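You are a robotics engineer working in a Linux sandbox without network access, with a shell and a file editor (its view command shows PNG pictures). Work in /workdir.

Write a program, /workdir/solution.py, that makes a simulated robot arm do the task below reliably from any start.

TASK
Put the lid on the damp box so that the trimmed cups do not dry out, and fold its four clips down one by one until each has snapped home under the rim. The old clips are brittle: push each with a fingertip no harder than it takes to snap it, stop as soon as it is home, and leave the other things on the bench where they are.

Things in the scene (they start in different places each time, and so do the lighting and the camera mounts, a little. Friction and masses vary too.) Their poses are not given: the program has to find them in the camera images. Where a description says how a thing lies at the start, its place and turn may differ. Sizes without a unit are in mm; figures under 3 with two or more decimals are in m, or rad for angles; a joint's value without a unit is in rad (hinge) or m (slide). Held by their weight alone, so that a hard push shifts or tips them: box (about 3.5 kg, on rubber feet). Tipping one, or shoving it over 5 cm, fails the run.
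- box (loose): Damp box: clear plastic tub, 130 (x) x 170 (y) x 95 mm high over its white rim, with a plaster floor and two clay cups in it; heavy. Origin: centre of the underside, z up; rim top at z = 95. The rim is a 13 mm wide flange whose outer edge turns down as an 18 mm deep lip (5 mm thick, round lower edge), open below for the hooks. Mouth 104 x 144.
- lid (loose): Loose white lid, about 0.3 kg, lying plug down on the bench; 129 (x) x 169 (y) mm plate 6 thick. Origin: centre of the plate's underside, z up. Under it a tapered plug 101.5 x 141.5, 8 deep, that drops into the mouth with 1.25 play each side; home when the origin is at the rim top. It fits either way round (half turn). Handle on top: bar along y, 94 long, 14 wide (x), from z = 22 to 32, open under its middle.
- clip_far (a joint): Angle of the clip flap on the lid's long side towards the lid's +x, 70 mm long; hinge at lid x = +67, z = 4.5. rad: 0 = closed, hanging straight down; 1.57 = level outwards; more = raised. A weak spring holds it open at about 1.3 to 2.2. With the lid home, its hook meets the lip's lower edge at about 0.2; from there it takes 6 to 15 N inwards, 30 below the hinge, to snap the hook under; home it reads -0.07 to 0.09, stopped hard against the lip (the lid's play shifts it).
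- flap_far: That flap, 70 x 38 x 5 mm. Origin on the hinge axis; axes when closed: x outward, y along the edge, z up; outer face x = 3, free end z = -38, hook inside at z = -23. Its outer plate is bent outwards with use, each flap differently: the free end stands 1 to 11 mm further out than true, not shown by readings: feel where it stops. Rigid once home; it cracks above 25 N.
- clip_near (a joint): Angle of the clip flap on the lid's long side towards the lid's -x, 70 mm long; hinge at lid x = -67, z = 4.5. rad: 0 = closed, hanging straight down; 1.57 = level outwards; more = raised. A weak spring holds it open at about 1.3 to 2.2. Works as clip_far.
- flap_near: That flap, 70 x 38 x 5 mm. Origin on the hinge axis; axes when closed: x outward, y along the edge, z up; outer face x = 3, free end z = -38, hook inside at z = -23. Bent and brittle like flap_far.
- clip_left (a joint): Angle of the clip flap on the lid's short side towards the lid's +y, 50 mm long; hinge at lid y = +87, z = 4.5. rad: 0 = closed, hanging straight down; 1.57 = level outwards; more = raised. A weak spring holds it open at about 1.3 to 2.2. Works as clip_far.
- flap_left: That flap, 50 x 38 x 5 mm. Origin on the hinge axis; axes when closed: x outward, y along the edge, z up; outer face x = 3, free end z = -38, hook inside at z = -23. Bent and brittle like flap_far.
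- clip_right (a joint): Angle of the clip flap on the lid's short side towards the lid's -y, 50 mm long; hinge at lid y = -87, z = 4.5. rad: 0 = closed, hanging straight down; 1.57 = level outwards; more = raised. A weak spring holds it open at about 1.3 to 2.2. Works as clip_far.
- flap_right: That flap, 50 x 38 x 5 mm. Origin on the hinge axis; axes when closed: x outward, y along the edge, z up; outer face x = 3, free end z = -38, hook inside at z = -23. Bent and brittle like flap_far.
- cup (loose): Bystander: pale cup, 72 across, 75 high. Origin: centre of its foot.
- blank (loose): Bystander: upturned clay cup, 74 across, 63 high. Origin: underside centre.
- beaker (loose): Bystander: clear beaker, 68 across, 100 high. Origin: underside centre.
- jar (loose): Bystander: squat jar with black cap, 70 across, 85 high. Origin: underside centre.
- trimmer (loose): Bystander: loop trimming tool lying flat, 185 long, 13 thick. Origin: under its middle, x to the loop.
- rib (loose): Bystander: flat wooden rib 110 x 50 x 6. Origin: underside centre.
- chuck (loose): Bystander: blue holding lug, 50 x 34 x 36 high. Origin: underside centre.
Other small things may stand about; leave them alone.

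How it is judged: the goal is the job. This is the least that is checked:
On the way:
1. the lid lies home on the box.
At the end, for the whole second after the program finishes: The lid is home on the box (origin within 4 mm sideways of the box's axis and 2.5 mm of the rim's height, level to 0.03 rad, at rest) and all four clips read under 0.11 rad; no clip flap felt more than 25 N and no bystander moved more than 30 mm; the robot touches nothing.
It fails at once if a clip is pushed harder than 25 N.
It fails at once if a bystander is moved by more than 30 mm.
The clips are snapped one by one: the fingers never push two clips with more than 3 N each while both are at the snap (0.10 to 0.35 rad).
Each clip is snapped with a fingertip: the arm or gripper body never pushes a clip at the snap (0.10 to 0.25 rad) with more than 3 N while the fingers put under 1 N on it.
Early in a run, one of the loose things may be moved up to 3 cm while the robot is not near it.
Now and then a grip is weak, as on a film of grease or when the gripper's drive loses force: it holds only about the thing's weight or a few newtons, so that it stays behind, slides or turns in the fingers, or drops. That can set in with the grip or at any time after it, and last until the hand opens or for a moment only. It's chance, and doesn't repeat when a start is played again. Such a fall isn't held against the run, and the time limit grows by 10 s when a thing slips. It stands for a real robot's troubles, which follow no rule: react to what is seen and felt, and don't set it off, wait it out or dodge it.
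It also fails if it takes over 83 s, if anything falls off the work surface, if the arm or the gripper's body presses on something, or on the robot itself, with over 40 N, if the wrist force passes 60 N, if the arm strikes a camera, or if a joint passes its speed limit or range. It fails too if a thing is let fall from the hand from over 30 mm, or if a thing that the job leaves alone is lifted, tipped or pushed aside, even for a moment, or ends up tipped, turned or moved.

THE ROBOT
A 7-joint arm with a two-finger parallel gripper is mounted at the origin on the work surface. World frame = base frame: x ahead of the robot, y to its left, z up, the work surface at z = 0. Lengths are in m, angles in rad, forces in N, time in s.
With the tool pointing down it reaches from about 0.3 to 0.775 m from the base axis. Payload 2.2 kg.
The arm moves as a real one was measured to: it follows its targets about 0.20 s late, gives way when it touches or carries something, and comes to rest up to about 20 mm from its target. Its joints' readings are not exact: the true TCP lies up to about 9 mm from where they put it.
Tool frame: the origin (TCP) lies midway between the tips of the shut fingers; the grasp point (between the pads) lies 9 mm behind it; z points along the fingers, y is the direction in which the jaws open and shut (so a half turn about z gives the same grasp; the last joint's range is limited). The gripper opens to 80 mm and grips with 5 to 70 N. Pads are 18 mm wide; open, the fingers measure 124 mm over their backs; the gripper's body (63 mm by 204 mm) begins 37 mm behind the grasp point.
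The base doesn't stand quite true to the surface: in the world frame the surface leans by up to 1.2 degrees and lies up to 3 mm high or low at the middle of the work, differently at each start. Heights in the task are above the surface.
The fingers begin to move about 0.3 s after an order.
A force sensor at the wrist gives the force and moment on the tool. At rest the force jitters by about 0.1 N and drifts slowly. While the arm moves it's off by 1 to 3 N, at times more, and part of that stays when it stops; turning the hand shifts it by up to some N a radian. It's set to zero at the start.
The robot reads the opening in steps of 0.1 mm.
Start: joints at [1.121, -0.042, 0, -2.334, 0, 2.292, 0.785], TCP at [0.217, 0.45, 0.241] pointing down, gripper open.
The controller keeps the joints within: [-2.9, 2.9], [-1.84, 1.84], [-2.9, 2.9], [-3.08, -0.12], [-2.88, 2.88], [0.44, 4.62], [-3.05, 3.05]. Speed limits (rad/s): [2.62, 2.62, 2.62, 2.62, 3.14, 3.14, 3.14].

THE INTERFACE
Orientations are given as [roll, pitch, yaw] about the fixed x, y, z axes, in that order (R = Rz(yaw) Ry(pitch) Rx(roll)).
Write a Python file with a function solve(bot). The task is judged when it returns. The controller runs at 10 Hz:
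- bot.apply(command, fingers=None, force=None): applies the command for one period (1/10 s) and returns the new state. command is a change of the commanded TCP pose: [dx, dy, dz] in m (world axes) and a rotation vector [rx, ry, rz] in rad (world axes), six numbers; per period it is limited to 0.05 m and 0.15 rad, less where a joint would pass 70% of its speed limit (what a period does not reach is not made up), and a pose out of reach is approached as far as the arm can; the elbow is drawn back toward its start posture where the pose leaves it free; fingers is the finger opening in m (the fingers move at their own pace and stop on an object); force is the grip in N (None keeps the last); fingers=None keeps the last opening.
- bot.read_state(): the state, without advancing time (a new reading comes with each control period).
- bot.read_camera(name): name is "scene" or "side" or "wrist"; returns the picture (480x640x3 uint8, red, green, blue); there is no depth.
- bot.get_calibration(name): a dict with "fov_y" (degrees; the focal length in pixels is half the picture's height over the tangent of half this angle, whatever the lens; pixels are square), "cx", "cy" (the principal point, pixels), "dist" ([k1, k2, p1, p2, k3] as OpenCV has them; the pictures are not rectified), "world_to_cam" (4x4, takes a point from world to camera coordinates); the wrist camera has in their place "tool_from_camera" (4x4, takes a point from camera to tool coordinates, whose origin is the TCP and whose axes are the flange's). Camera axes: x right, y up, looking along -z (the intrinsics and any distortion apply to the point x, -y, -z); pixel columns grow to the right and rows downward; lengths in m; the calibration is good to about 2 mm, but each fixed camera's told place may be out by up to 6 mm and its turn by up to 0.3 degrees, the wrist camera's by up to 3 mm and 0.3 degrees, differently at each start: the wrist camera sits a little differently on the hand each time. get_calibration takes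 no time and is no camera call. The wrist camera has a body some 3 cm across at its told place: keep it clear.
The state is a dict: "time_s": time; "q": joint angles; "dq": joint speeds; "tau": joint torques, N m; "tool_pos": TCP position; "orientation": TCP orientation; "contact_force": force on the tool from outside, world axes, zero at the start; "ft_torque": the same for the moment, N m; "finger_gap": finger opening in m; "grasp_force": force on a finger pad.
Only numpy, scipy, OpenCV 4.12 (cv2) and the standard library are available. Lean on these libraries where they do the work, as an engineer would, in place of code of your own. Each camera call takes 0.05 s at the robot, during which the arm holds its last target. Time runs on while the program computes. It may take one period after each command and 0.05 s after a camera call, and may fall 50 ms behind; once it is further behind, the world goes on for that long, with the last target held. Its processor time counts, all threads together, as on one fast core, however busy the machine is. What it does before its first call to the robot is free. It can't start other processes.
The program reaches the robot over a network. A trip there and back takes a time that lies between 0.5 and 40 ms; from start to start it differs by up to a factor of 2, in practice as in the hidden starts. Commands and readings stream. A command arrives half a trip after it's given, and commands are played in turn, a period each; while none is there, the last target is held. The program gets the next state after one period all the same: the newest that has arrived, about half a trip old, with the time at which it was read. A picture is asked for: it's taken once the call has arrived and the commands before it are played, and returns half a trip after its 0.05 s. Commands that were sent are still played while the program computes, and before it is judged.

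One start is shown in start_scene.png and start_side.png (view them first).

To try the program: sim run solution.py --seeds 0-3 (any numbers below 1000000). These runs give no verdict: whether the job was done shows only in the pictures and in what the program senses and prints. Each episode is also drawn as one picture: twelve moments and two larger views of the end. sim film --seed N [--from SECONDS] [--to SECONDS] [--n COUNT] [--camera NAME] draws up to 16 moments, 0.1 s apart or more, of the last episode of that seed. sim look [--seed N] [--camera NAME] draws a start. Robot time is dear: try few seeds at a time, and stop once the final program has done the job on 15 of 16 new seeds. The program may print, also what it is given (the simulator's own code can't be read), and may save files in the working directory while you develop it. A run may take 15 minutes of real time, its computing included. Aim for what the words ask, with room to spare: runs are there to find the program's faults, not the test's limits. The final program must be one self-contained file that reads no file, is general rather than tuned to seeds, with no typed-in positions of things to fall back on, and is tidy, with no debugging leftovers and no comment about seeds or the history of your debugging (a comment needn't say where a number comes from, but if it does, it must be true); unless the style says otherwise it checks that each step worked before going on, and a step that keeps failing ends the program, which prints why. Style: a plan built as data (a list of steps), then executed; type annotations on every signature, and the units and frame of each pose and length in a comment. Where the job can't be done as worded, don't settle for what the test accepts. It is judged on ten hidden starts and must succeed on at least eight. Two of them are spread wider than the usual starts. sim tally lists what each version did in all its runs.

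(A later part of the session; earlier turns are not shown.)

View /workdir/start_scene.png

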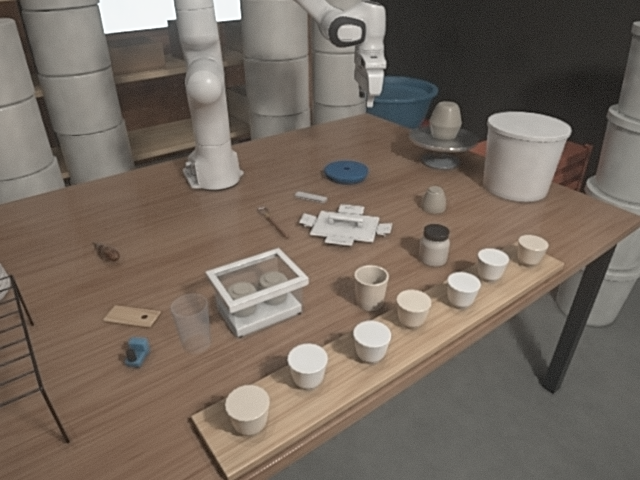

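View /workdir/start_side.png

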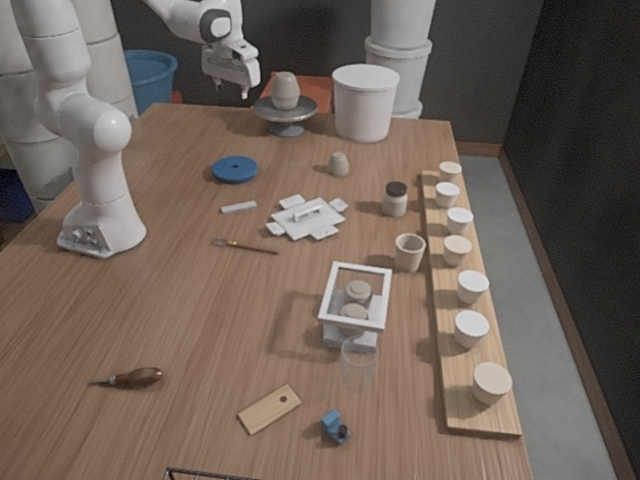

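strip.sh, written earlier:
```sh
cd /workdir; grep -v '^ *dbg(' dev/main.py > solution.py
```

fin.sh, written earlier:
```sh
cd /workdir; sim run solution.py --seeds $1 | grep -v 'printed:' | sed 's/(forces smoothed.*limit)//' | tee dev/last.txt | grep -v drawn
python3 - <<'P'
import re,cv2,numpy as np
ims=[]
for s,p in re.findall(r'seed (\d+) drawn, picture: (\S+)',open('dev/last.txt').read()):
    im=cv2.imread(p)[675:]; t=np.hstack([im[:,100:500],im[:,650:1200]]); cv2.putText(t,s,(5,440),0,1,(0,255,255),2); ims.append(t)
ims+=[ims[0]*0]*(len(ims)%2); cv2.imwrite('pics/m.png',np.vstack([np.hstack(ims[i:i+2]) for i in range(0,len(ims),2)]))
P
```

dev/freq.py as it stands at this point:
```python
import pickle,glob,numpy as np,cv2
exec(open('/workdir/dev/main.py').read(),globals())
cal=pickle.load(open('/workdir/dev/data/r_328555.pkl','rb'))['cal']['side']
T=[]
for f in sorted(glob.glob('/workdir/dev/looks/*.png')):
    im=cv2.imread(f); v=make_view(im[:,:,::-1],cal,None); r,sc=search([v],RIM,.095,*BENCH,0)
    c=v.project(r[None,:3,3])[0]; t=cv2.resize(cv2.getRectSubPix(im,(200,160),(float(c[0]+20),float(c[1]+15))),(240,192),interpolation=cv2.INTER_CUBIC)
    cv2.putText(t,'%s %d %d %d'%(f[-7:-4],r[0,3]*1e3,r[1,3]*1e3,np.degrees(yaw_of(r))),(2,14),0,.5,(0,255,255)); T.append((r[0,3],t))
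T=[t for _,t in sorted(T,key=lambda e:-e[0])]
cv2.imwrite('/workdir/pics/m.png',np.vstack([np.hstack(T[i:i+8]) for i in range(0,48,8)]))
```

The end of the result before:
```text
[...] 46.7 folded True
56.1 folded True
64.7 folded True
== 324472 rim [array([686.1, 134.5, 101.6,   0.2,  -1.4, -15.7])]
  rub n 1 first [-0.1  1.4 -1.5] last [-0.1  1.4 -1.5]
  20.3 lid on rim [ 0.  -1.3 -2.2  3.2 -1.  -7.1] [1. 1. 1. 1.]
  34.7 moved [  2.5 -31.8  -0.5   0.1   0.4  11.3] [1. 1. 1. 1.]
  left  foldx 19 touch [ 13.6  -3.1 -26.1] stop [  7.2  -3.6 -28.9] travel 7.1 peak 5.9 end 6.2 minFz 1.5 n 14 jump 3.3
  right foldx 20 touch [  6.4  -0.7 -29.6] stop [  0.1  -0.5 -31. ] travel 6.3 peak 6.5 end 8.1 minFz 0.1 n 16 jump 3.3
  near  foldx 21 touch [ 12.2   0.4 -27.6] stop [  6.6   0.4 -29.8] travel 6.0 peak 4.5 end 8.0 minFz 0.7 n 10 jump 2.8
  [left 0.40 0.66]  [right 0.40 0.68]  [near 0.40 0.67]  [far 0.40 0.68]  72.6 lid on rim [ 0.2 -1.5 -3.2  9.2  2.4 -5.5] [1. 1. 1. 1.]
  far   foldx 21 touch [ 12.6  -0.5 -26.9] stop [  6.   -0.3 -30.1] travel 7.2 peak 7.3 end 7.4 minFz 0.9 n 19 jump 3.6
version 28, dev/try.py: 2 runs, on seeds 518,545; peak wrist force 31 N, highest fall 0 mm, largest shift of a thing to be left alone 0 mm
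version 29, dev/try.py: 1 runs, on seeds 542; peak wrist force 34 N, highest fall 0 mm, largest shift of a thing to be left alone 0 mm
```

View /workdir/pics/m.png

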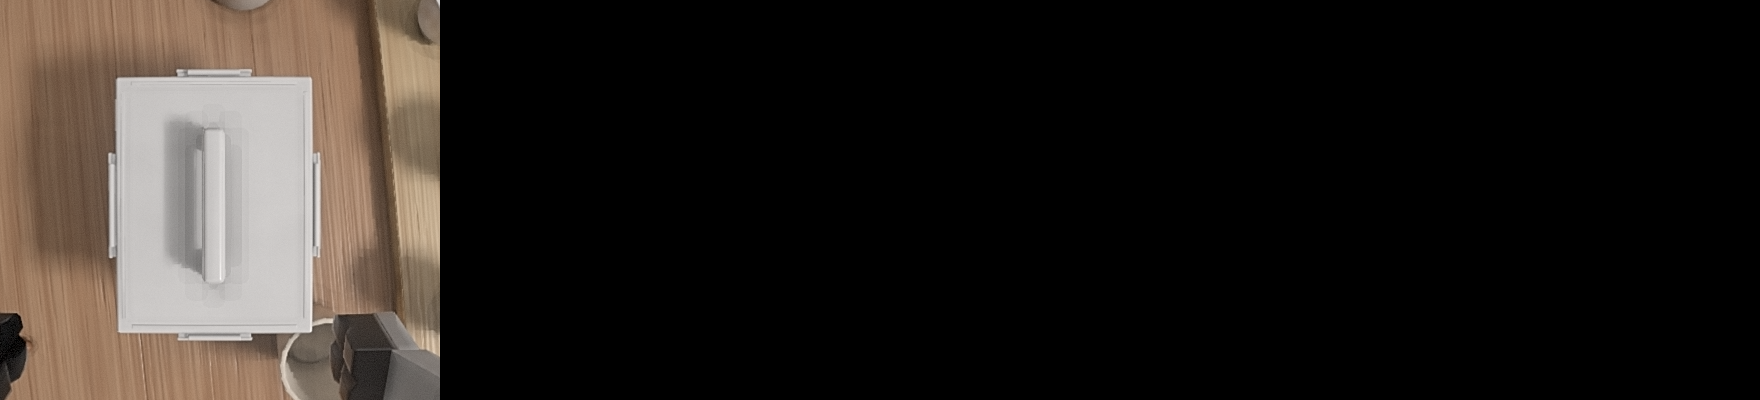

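```bash
cd /workdir && python3 - <<'E'
s=open('dev/main.py').read()
def rep(a,b):
    global s
    assert s.count(a)==1,(a,s.count(a)); s=s.replace(a,b)
rep('''SHOVES = (0.036, 0.017)            # m, slides of a corner of the box, in turn; its middle moves under 45 mm in all
''','''SHOVES = (0.49, 0.23)              # slides of the box's corners, in turn, as shares of Clip.corner: 4 cm in all
''')
rep("SHOVES[job.shoves])","SHOVES[job.shoves] * abs(clip.corner))")
rep("as shares of Clip.corner: 4 cm in all","as shares of Clip.corner")
rep('''SHOVES = (0.49''','''# To free a flap the box is slid twice at most, which moves its middle by about 4 cm.
SHOVES = (0.49''')
rep('''    expected = shifted(job.rim, travel''','''    # Roughly where that has left the box: moved inwards, and slewed away from the finger.
    expected = shifted(job.rim, travel''')
rep('''    """Slide the box's rim inwards by `distance` at y = `along` (m, hinge frame); stop if it sticks or lifts.

    Pushed near a corner the box slews, at half the force of a straight slide; bearing down keeps it flat.''','''    """Slide the box's rim inwards by `distance` (m) at y = `along` (m, hinge frame); stop if it sticks or lifts.

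    Pushed near a corner the box slews, which takes less force than a straight slide; bearing down keeps it flat.''')
open('dev/main.py','w').write(s)
E
bash dev/strip.sh; grep -c dbg solution.py; awk 'length>118' solution.py; sed -n '/^# -* snapping the clips/,$p' solution.py
```

```bash
cd /workdir && bash dev/fin.sh 400-403
```

View /workdir/pics/m.png

```text
0
# ---------------------------------------------------------------- snapping the clips

# Hinge frame: origin on the hinge axis, x outward, z up. The "edge" is the shut fingertips' inner edge.
HINGE_HEIGHT = 0.0045              # m, lid frame z
FLAP_END = (0.003, -0.038)         # m, hinge frame x, z of a true flap's outer corner when closed
TIP_HALF_WIDTH = 0.009             # m, from the TCP to the edge
PUSH_RADIUS = 0.030                # m, from the hinge to the edge: past the hook, short of the free end
PUSH_TILT = 0.12                   # rad, by which the fingertips lead the hand where the reach allows
WRIST_LENGTH = 0.22                # m, from the wrist to the TCP
REACH = (0.32, 0.79)               # m, of the wrist from the base axis
# The edge's way down with the flap, one point per period: x, z in the hinge frame, m.
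FOLD = ((0.006, 0.046), (0.008, 0.039), (0.011, 0.031), (0.015, 0.022), (0.017, 0.013),
        (0.018, 0.004), (0.019, -0.004), (0.020, -0.010), (0.020, -0.014), (0.020, -0.016), (0.020, -0.017))
FURTHEST_OUT = 0.020               # m, hinge frame x of the edge: the fingers need no more room than the flap
CROSSING_HEIGHT = 0.072            # m, hinge frame z of the edge between clips, well above the handle
FEED = 0.0012                      # m per period along the flap's arc
LIP_ANGLE = 0.78                   # rad, of the edge about the hinge: above it the hook cannot be on the lip
BLOCKED_FORCE = 4.0                # N, felt above that angle: something stands in the flap's way
FOLD_LIMIT = 6.0                   # N, the same in the quick fold, where the force reading is rougher
TOUCH_FORCE = 1.6                  # N, the hook is on the lip
HOOK_TRAVEL = 0.003                # m along the arc, at least, from there until the clip is home
PUSH_LIMIT = 19.0                  # N, well under the force that cracks a flap
# To free a flap the box is slid twice at most, which moves its middle by about 4 cm.
SHOVES = (0.49, 0.23)              # slides of the box's corners, in turn, as shares of Clip.corner
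SHOVE_LIMIT = 37.0                 # N
HIDDEN_ANGLE = 0.40                # rad, below which a flap hardly shows past its hinge in the overview
LAST_LOOK = 78.0                   # s, after which the closing picture would overrun the time limit


@dataclass(frozen=True)
class Clip:
    """One clip, in the lid frame."""

    name: str
    heading: float      # rad about z, from +x to the flap's outward direction
    distance: float     # m, from the lid's origin to the hinge
    corner: float       # m, hinge frame y of a place on the rim beside the flap, near the corner
    hand_yaw: float     # rad about z, of the tool's x axis: the gripper's body lies along the lid's edge

    @property
    def hinge(self) -> Array:
        """The hinge frame in the lid frame, m."""
        return pose(rpy=(0, 0, self.heading)) @ pose((self.distance, 0, HINGE_HEIGHT))


CLIPS = (Clip("left", np.pi / 2, 0.087, 0.052, np.pi / 2), Clip("right", -np.pi / 2, 0.087, -0.052, np.pi / 2),
         Clip("near", np.pi, 0.067, 0.073, 0.0), Clip("far", 0.0, 0.067, 0.073, 0.0))


class Fingertip:
    """The shut fingertips at one clip, in that clip's hinge frame."""

    def __init__(self, job: Job, clip: Clip) -> None:
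        self.arm = job.arm
        self.hinge = job.rim @ clip.hinge    # world frame, m
        self.hand = pose(rpy=(np.pi, 0, clip.hand_yaw - clip.heading))   # upright tool, hinge axes
        self.zero = job.arm.force            # N, world axes: the sensor's reading with no load

    @property
    def edge(self) -> Array:
        """Where the edge is, hinge frame, m."""
        return transform(np.linalg.inv(self.hinge), self.arm.tool[:3, 3]) - (TIP_HALF_WIDTH, 0, 0)

    @property
    def force(self) -> Array:
        """Force on the fingertips, N, hinge axes."""
        return self.hinge[:3, :3].T @ (self.arm.force - self.zero)

    def at(self, out: float, up: float, along: float = 0.0) -> Array:
        """TCP pose (world frame, m) that puts the edge at x = `out`, y = `along`, z = `up` (hinge frame, m)."""
        tip = self.hinge @ pose((out + TIP_HALF_WIDTH, along, up))
        tilts = np.linspace(PUSH_TILT, -0.2, 65)
        wrist = np.linalg.norm(tip[:2, 3] + WRIST_LENGTH * np.outer(tilts, tip[:2, 0]), axis=1)
        tilt = tilts[np.argmin(np.abs(wrist - np.clip(wrist, *REACH)) - 0.08 * tilts)]
        return tip @ pose(rpy=(0, tilt, 0)) @ self.hand

    def advance(self, step: Array) -> None:
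        """One period with the command moved on by `step` (m, hinge axes); against a stop the force rises."""
        self.arm.send(shifted(self.arm.reference, np.r_[self.hinge[:3, :3] @ step, 0, 0, 0]), self.arm.lead)

    def back_away(self) -> None:
        """Take the load off, leave the contact outwards and rise to the crossing height."""
        self.arm.unload()
        out, along, up = self.edge
        out = min(out + 0.012, FURTHEST_OUT)
        self.arm.move(self.at(out, up + 0.006, along))
        self.arm.move(self.at(min(out + 0.005, FURTHEST_OUT), CROSSING_HEIGHT, along))


def fold_flap(tip: Fingertip) -> bool:
    """Fold the flap down against its weak spring, to short of the lip; False if it is blocked."""
    arm = tip.arm
    arm.move(tip.at(*FOLD[0]), 0.06, True)
    arm.settle(0.005, 0.8)
    tip.zero = arm.force
    for out, up in FOLD[1:]:
        arm.track(tip.at(out, up), True)
        if np.linalg.norm(tip.force) > FOLD_LIMIT:
            return False
    arm.settle(0.003, 0.5)
    if np.linalg.norm(tip.force) > BLOCKED_FORCE:
        return False
    tip.zero = arm.force
    return True


def approach_lip(tip: Fingertip) -> bool:
    """Go on slowly along the flap's arc until the hook is felt on the lip; False if the flap is blocked."""
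    for angle in np.arange(np.arccos(-FOLD[-1][1] / PUSH_RADIUS), -0.15, -FEED / PUSH_RADIUS):
        tip.arm.track(tip.at(min(PUSH_RADIUS * np.sin(angle), FURTHEST_OUT), -PUSH_RADIUS * np.cos(angle)), True)
        out, _, up = tip.edge
        if np.arctan2(out, -up) > LIP_ANGLE:
            if np.linalg.norm(tip.force) > BLOCKED_FORCE:
                return False
        elif tip.force @ (np.cos(angle), 0, np.sin(angle)) > TOUCH_FORCE:
            return True
    raise StepFailed("the fingertip met no flap")


def push_home(tip: Fingertip) -> bool:
    """Raise the force slowly until the clip gives way and the flap stops; False if it does not give."""
    arcs: list[float] = []       # m, the edge's place along the arc, falling as the flap closes
    pushes: list[float] = []     # N, along the arc
    loads: list[float] = []      # N, whole force
    snapped = False
    for _ in range(90):
        out, _, up = tip.edge
        radius = np.hypot(out, up)
        radial, inward = np.array([out, 0, up]) / radius, np.array([up, 0, -out]) / radius
        arcs.append(PUSH_RADIUS * np.arctan2(out, -up))
        pushes.append(-tip.force @ inward)
        loads.append(float(np.linalg.norm(tip.force)))
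        if len(arcs) > 3 and arcs[0] - arcs[-1] > HOOK_TRAVEL:
            # The snap shows as a lurch of the fingertip or, where the arm is stiff, as a hard stop.
            snapped |= arcs[-3] - arcs[-1] > 0.002 and max(pushes[-5:-2]) > 2.2
            snapped |= arcs[-4] - arcs[-1] < 0.0002 and pushes[-1] - pushes[-4] > 1.8
            if snapped and arcs[-2] - arcs[-1] < 0.0003 and pushes[-1] > 2.2:
                return True
        if loads[-1] > PUSH_LIMIT or out < -0.008:
            return snapped and loads[-1] > PUSH_LIMIT
        rise = (loads[-1] - loads[-3:][0]) / 2   # N per period
        feed = FEED * (1.0 if snapped else 0.8 / max(rise, 0.8))
        # Give way along the flap, which would otherwise lift the lid, but keep off its free end.
        slide = 0.00012 * (tip.force @ radial) - 0.25 * max(0.0, radius - PUSH_RADIUS - 0.003)
        tip.advance(feed * inward + np.clip(slide, -feed / 2, feed / 2) * radial)
    return False


def snap_clip(job: Job, clip: Clip) -> None:
    """Fold one clip down with the shut fingertips, snap it, and back away upwards."""
    if clip.name in job.shut:
        return
    arm, tip = job.arm, Fingertip(job, clip)
    arm.set_fingers(0.0)
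    arm.move(tip.at(FOLD[0][0], CROSSING_HEIGHT))
    require(arm.wait_for(lambda: arm.gap < 0.003, 1.5), "the fingers do not shut")
    try:
        job.blocked = not (fold_flap(tip) and approach_lip(tip))
        require(not job.blocked, "something stands in the flap's way")
        snapped = push_home(tip)
        job.stops[clip.name] = float(np.arctan2(tip.edge[0] - FLAP_END[0], -tip.edge[2]))
        require(snapped, "no snap was felt")
        job.shut.add(clip.name)
    finally:
        tip.back_away()


def shove_corner(tip: Fingertip, along: float, distance: float) -> None:
    """Slide the box's rim inwards by `distance` (m) at y = `along` (m, hinge frame); stop if it sticks or lifts.

    Pushed near a corner the box slews, which takes less force than a straight slide; bearing down keeps it flat.
    """
    arm = tip.arm
    arm.move(tip.at(0.008, 0.04, along), precise=True)
    arm.settle(0.005, 0.4)
    tip.zero = arm.force
    arm.move(tip.at(0.007, -0.013, along), 0.06, True, stop=lambda: tip.force[2] > FOLD_LIMIT)
    if tip.force[2] > FOLD_LIMIT:
        return
    arm.settle(0.003, 0.4)
    lowest = tip.edge[2]
    for _ in range(50):
        (out, _, up), force = tip.edge, tip.force
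        lowest = min(lowest, up)
        if out < -distance or np.linalg.norm(force) > SHOVE_LIMIT or up > lowest + 0.003:
            return
        sink = 0.0008 * (0.3 * force[0] - force[2]) if up > -0.021 else 0.0
        tip.advance(np.array([-0.0035, 0.0004 * force[1], -sink]))


def make_room(job: Job, clip: Clip) -> None:
    """Slide the box a little away from whatever blocks a flap, which stays put, and measure it again."""
    require(job.shoves < len(SHOVES), "the box has been slid as far as it may be")
    print(f"Sliding the box clear of what blocks the {clip.name} flap.")
    tip, side = Fingertip(job, clip), (-1) ** job.shoves
    shove_corner(tip, side * clip.corner, SHOVES[job.shoves] * abs(clip.corner))
    job.shoves += 1
    travel = max(0.0, -tip.edge[0])
    tip.back_away()
    # Roughly where that has left the box: moved inwards, and slewed away from the finger.
    expected = shifted(job.rim, travel * np.r_[-0.7 * tip.hinge[:3, 0], 0, 0, 80 * side * clip.corner])
    rim_in_lid = np.linalg.inv(job.lid) @ job.rim
    view = look_from(job.arm, expected @ OVERVIEW)
    rough, _ = search_near(view, LID, expected, 0.04)
    job.lid, support = fit(view, LID.outline, rough, WRIST_SPREAD, (20, 8, 3, 2))
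    require(support.min() > 0.4, "the lid's edges do not fit its shape")
    motion = np.linalg.inv(job.rim) @ job.lid @ rim_in_lid
    job.rim = job.rim @ pose((*motion[:2, 3], 0.0), (0, 0, yaw_of(motion)))
    require(np.linalg.norm(motion[:2, 3]) > 0.005, "the box does not slide")


def stands_out(view: View, lid: Array, clip: Clip, angle: float) -> bool:
    """Whether the lid's white shows where the flap's end would be at `angle` (rad); `lid`: world frame, m."""
    def colour_along(frame: Array, x: float, z: float) -> Array:
        """Median RGB along a short line through x, z (m) of `frame` (world frame, m)."""
        line = np.array([(x, y, z) for y in np.linspace(-0.016, 0.016, 9)])
        return np.median(view.colours(view.project(transform(frame, line))[None])[0], axis=0) + 1.0

    plate = colour_along(lid @ clip.hinge, -0.02, 0.0)
    end = colour_along(lid @ clip.hinge @ pose(rpy=(0, -angle, 0)), *FLAP_END)
    shade = end / plate
    return bool(abs(blue(shade) / red(shade) - 1) < 0.08 and blue(shade) > 0.3)


def look_at_flaps(job: Job) -> Array:
    """See which pushed flaps stayed where the fingertip stopped; a loose one springs back.

    Returns the share of each of the lid's edges that fits.
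    """
    view, support = overview(job)
    job.shut = {clip.name for clip in CLIPS if clip.name in job.stops
                and not stands_out(view, job.lid, clip, max(job.stops[clip.name] + 0.17, HIDDEN_ANGLE))}
    return support


def prepare_retry(job: Job, clip: Clip) -> None:
    """After a failed push: make room if the flap was blocked, else see whether it is home after all."""
    if job.blocked:
        job.blocked = False
        make_room(job, clip)
    else:
        look_at_flaps(job)


def check_box_shut(job: Job) -> None:
    """Check from above that the lid is still home and every flap has stayed down."""
    require(job.arm.state["time_s"] < LAST_LOOK, "no time is left for a picture")
    require_home(job, look_at_flaps(job))
    loose = [clip.name for clip in CLIPS if clip.name not in job.shut]
    require(not loose, f"sprung back: {', '.join(loose)}")


# ---------------------------------------------------------------- plan


@dataclass(frozen=True)
class Step:
    """One step of the plan. Its action raises StepFailed if its check does not pass."""

    name: str
    action: Callable[[Job], None]
    resume: str | None = None                       # step to go back to after a failure; None: this one
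    recover: Callable[[Job], None] | None = None    # done before going back
    tries: int = 3                                  # failures after which the program ends


LAST_RETRY = 68.0                  # s, after which a retry is unlikely to finish in time

PLAN = [
    Step("calibrate the wrist camera", calibrate_wrist),
    Step("survey the bench", survey),
    Step("measure the box", measure_box, "survey the bench"),
    Step("measure the lid", measure_lid, recover=find_lid_again),
    Step("grasp the lid", grasp_lid, "measure the lid", find_lid_again),
    Step("lift the lid", lift_lid, "measure the lid", find_lid_again),
    Step("carry the lid", carry_lid, "measure the lid", find_lid_again),
    Step("seat the lid", seat_lid, "check the lid"),
    Step("check the lid", check_lid, "measure the lid"),
    *(Step(f"snap the {clip.name} clip", partial(snap_clip, clip=clip), recover=partial(prepare_retry, clip=clip))
      for clip in CLIPS),
    Step("check the shut box", check_box_shut, f"snap the {CLIPS[0].name} clip", tries=2),
]


def solve(bot: Any) -> None:
    """Run the plan; a step that keeps failing ends the program."""
    job = Job(Arm(bot))
    names = [step.name for step in PLAN]
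    failures = dict.fromkeys(names, 0)
    index, recover = 0, None
    while index < len(PLAN):
        step = PLAN[index]
        try:
            if recover:
                recover(job)
            step.action(job)
            index, recover = index + 1, None
        except StepFailed as reason:
            failures[step.name] += 1
            print(f"{job.arm.state['time_s']:.1f} s: could not {step.name}: {reason}.")
            if failures[step.name] >= step.tries or job.arm.state["time_s"] > LAST_RETRY:
                print("Giving up.")
                return
            index, recover = names.index(step.resume or step.name), step.recover
    print(f"Done after {job.arm.state['time_s']:.1f} s: the lid is home and all four clips snapped.")
```

```text
seed 400: ran (59.39 s, 0.9 s of it while the program computed)
  peaks : {'wrist_N': 7.93, 'joint_speed': 0.44}
    Done after 58.1 s: the lid is home and all four clips snapped.
seed 401: ran (54.99 s, 0.82 s of it while the program computed)
  peaks : {'wrist_N': 9.25, 'joint_speed': 0.53}
    Done after 53.7 s: the lid is home and all four clips snapped.
seed 402: ran (57.61 s, 0.86 s of it while the program computed)
  peaks : {'wrist_N': 7.9, 'joint_speed': 0.45}
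    Done after 56.3 s: the lid is home and all four clips snapped.
seed 403: ran (57.88 s, 1.16 s of it while the program computed)
  peaks : {'wrist_N': 9.92, 'joint_speed': 0.54}
    The box has been moved.
    Done after 56.6 s: the lid is home and all four clips snapped.
4 run
```

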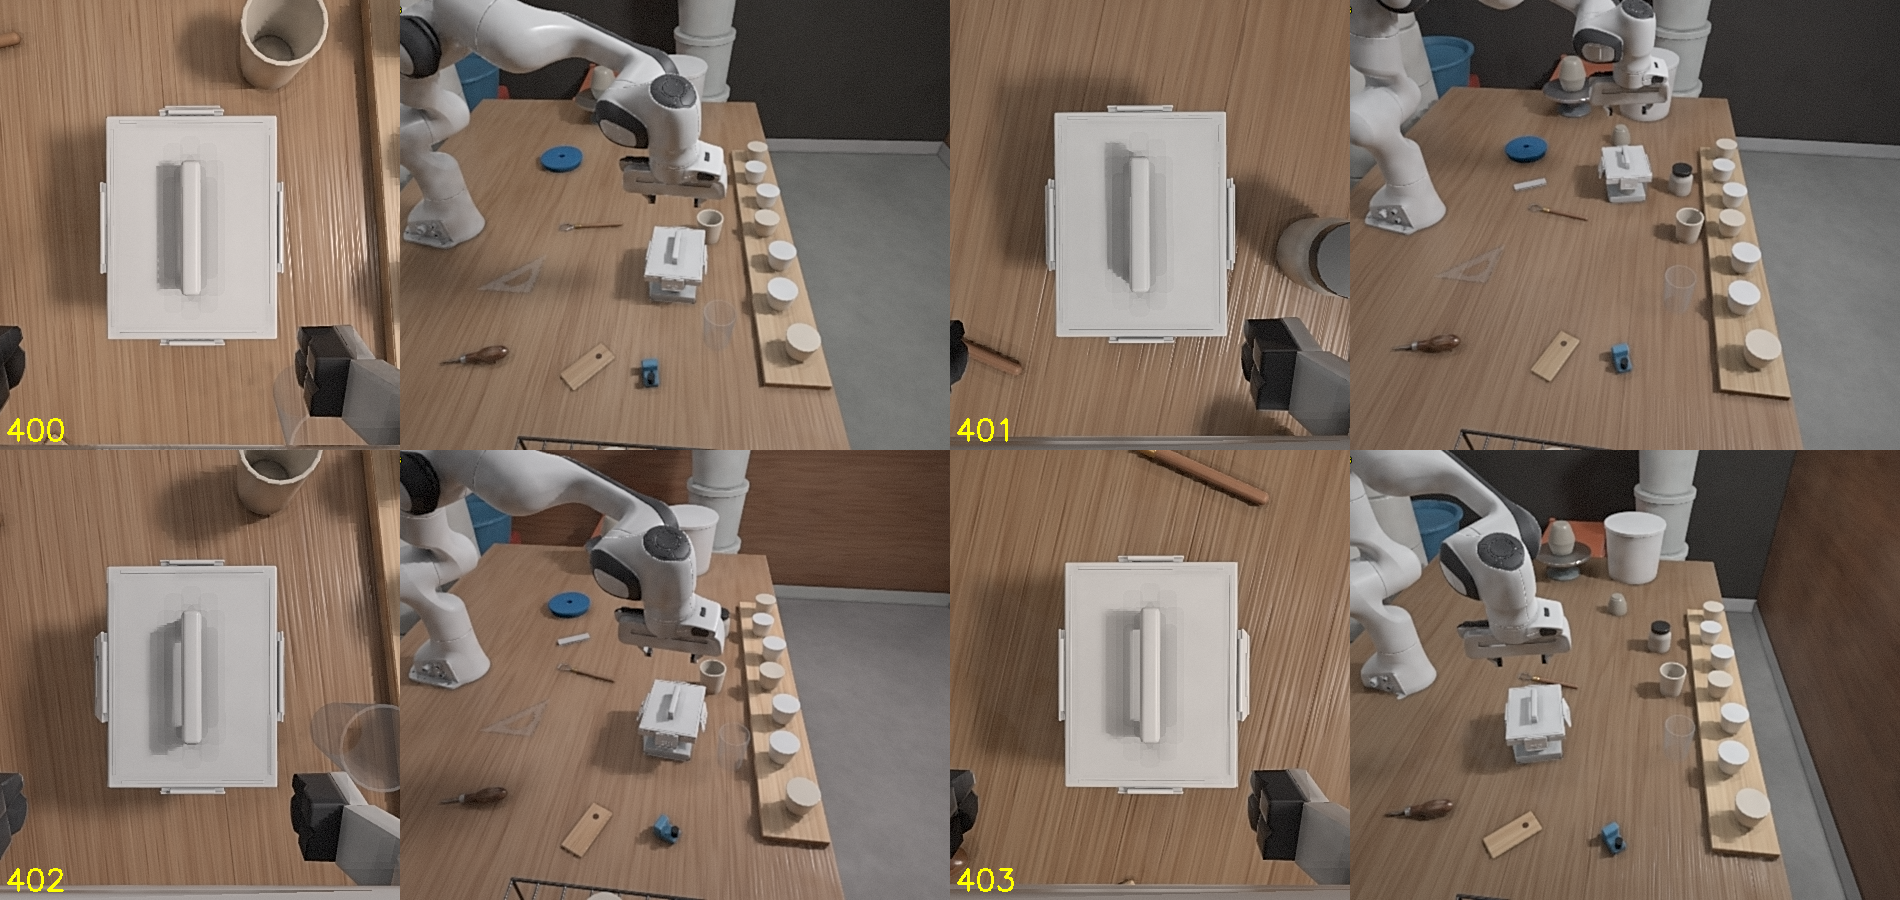

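```bash
cd /workdir && bash dev/fin.sh 404-407
```

View /workdir/pics/m.png

```text
seed 404: ran (67.57 s, 1.32 s of it while the program computed)
  peaks : {'wrist_N': 11.67, 'joint_speed': 0.68}
    The box has been moved.
    11.8 s: could not lift the lid: the lid slipped out of the fingers.
    Done after 66.3 s: the lid is home and all four clips snapped.
seed 405: ran (57.38 s, 0.84 s of it while the program computed)
  peaks : {'wrist_N': 9.38, 'joint_speed': 0.49}
    Done after 56.1 s: the lid is home and all four clips snapped.
seed 406: ran (54.91 s, 0.88 s of it while the program computed)
  peaks : {'wrist_N': 8.64, 'joint_speed': 0.58}
    Done after 53.6 s: the lid is home and all four clips snapped.
seed 407: ran (56.2 s, 0.88 s of it while the program computed)
  peaks : {'wrist_N': 9.29, 'joint_speed': 0.61}
    The box has been moved.
    Done after 54.9 s: the lid is home and all four clips snapped.
4 run
```

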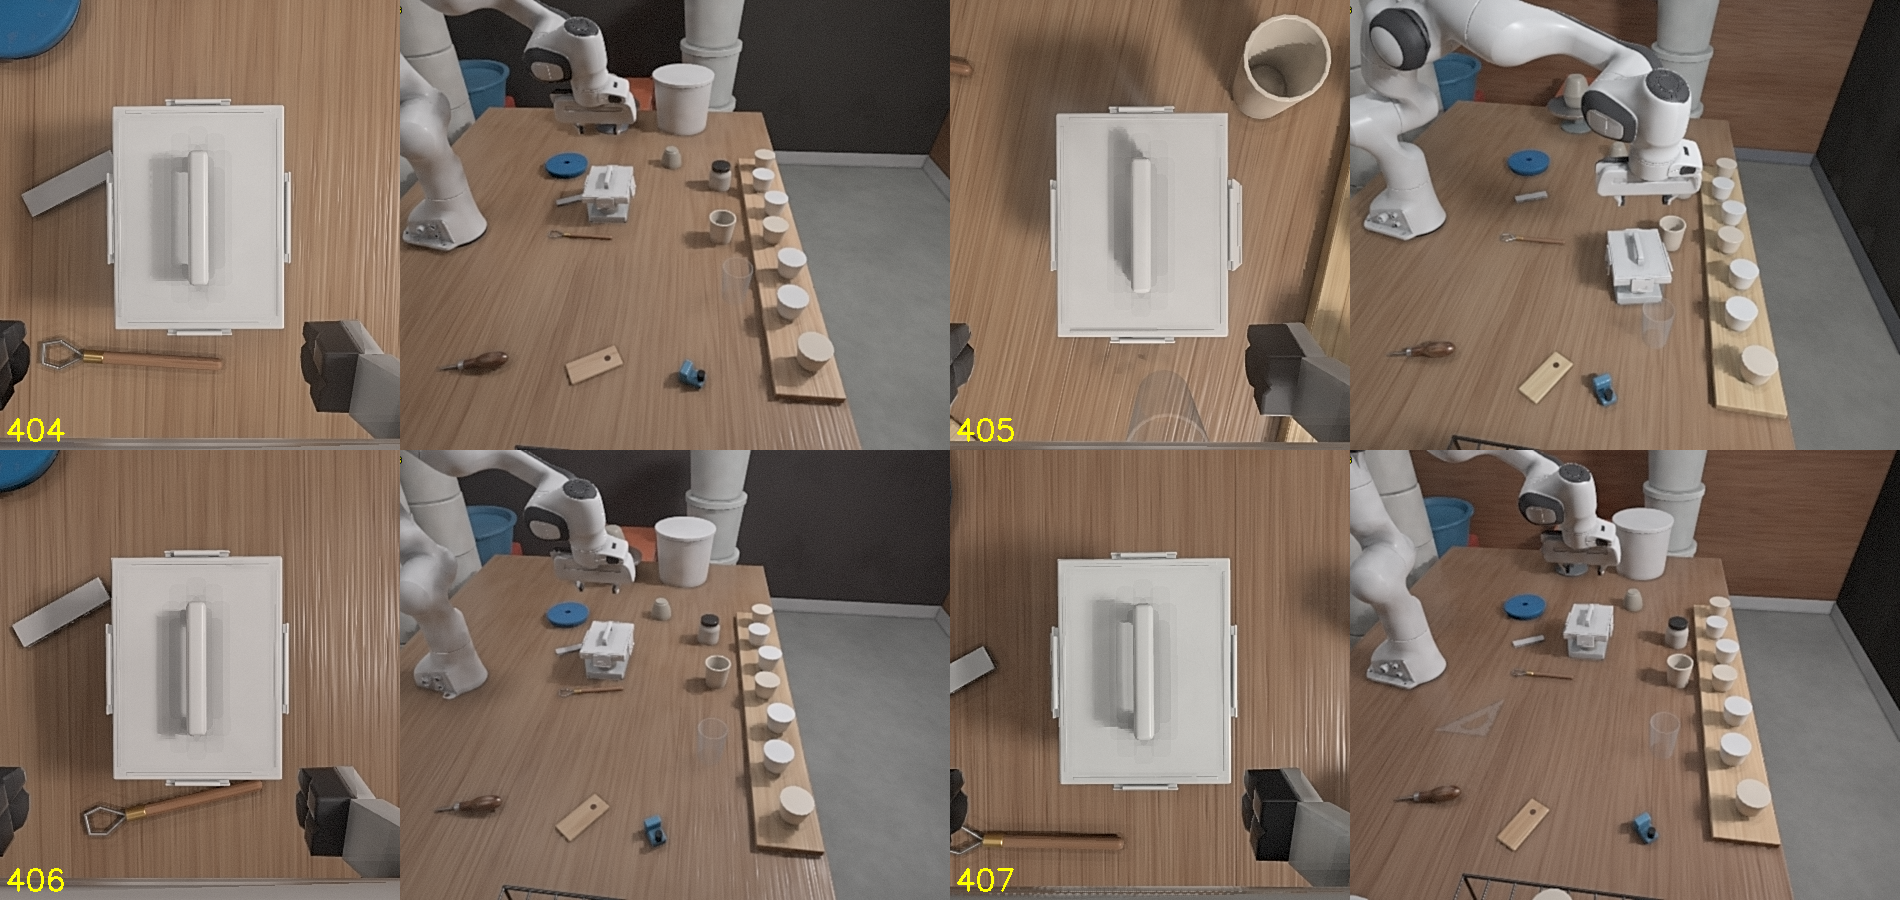

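```bash
cd /workdir && bash dev/fin.sh 408-411; sim tally | tail -1
```

View /workdir/pics/m.png

```text
seed 408: ran (58.54 s, 1.03 s of it while the program computed)
  peaks : {'wrist_N': 8.94, 'joint_speed': 0.58}
    Done after 57.2 s: the lid is home and all four clips snapped.
seed 409: ran (54.93 s, 0.9 s of it while the program computed)
  peaks : {'wrist_N': 8.11, 'joint_speed': 0.58}
    Done after 53.6 s: the lid is home and all four clips snapped.
seed 410: ran (59.17 s, 0.83 s of it while the program computed)
  peaks : {'wrist_N': 9.08, 'joint_speed': 0.56}
    Done after 57.9 s: the lid is home and all four clips snapped.
seed 411: ran (59.92 s, 0.89 s of it while the program computed)
  peaks : {'wrist_N': 8.63, 'joint_speed': 0.47}
    Done after 58.6 s: the lid is home and all four clips snapped.
4 run
version 30, solution.py as it stands: 12 runs, on seeds 400-411; peak wrist force 12 N, highest fall 0 mm, largest shift of a thing to be left alone 1 mm
```

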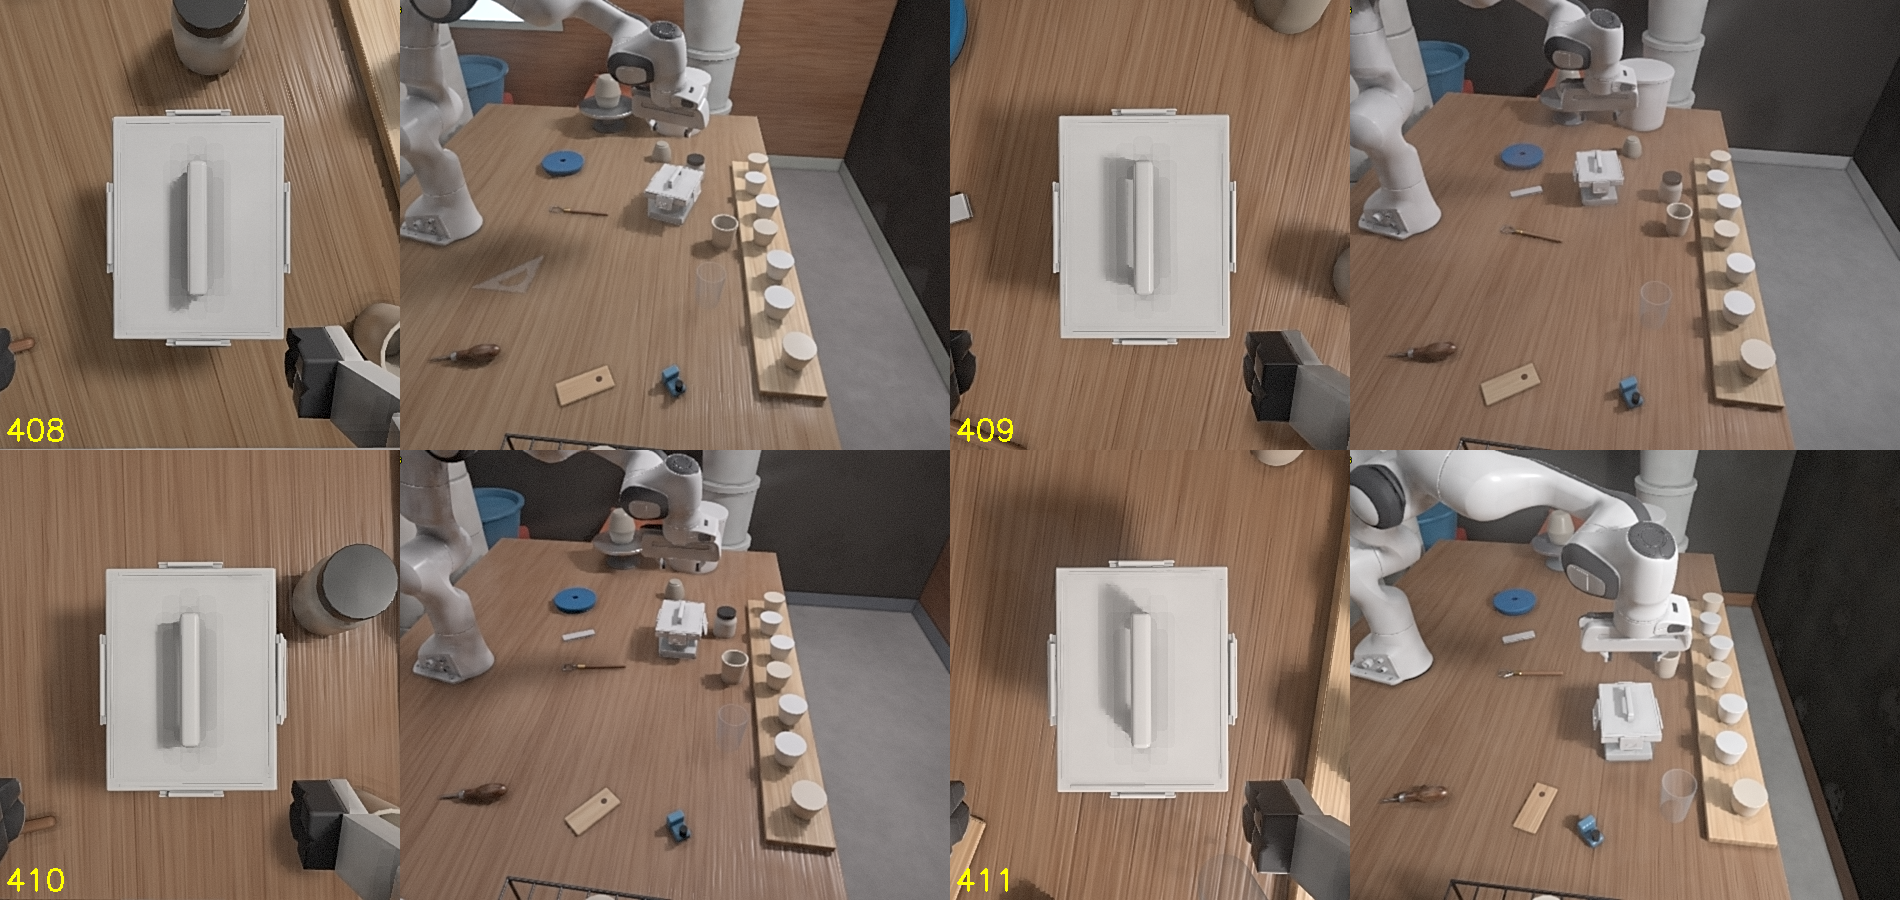

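```bash
cd /workdir && bash dev/fin.sh 412-415; sim tally | tail -1
```

View /workdir/pics/m.png

```text
seed 412: ran (56.0 s, 0.89 s of it while the program computed)
  peaks : {'wrist_N': 8.72, 'joint_speed': 0.61}
    Done after 54.7 s: the lid is home and all four clips snapped.
seed 413: ran (57.18 s, 1.14 s of it while the program computed)
  peaks : {'wrist_N': 9.76, 'joint_speed': 0.62}
    The box has been moved.
    Done after 55.9 s: the lid is home and all four clips snapped.
seed 414: ran (57.51 s, 1.16 s of it while the program computed)
  peaks : {'wrist_N': 7.73, 'joint_speed': 0.62}
    The box has been moved.
    The box has been moved.
    Done after 56.2 s: the lid is home and all four clips snapped.
seed 415: ran (56.58 s, 0.97 s of it while the program computed)
  peaks : {'wrist_N': 7.84, 'joint_speed': 0.6}
    Done after 55.3 s: the lid is home and all four clips snapped.
4 run
version 30, solution.py as it stands: 16 runs, on seeds 400-415; peak wrist force 12 N, highest fall 0 mm, largest shift of a thing to be left alone 1 mm
```

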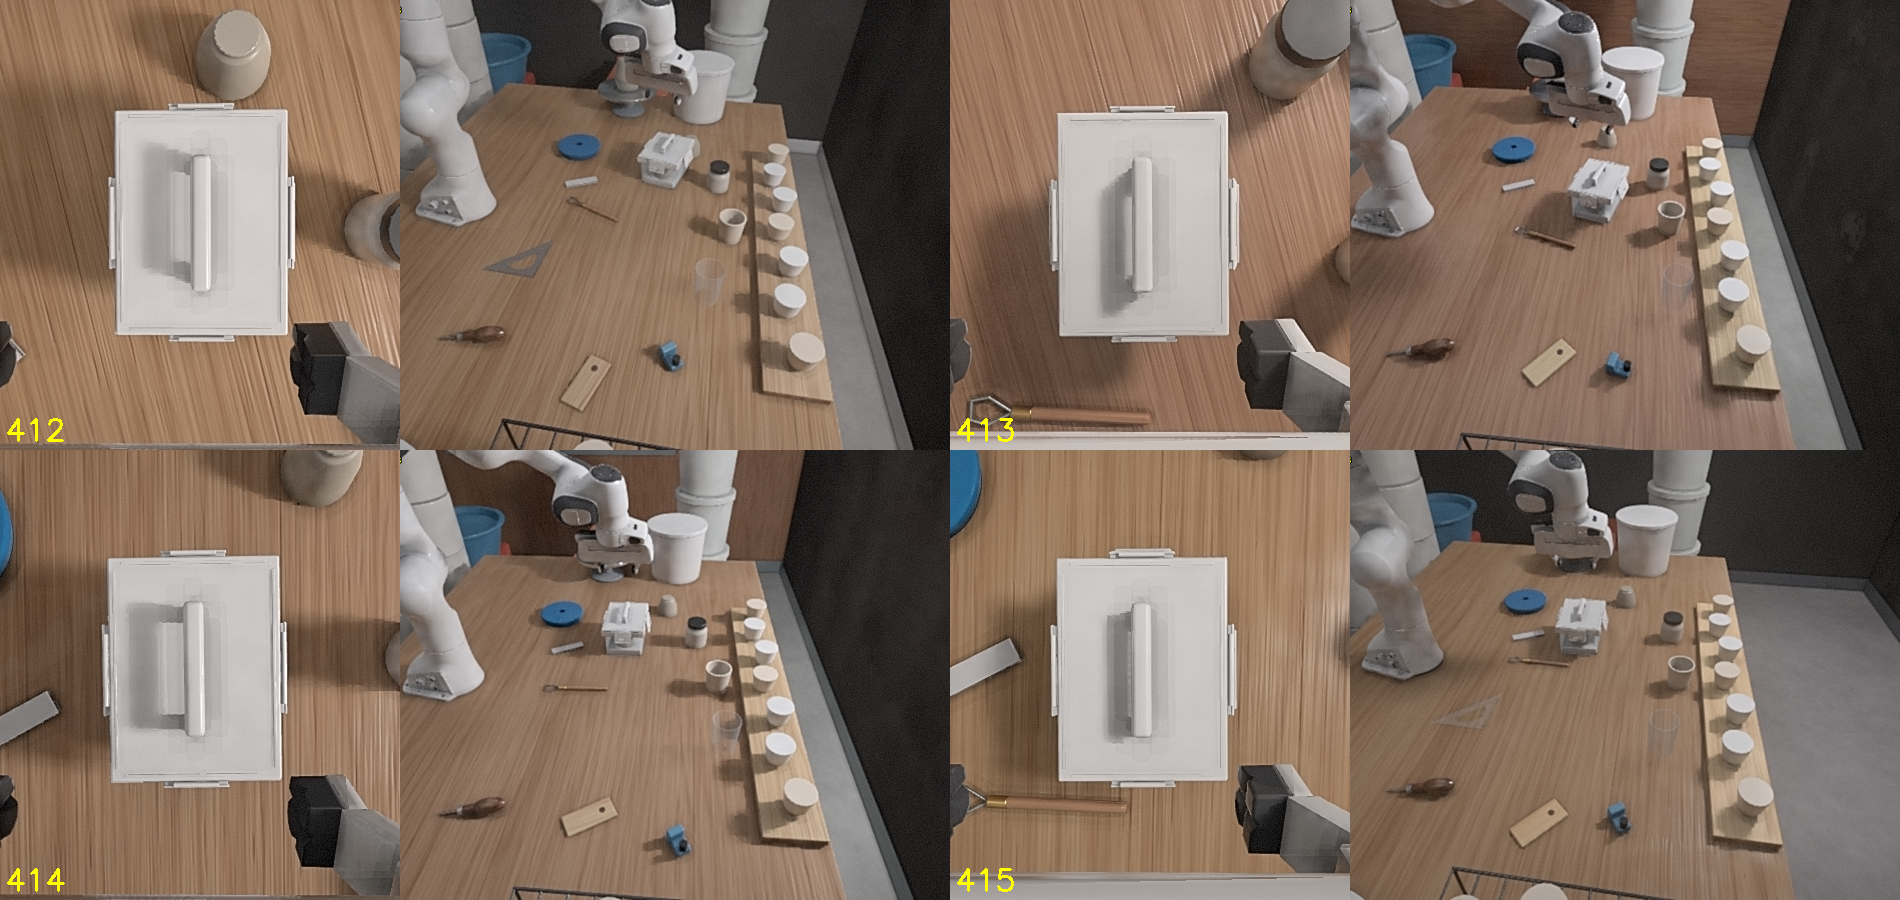

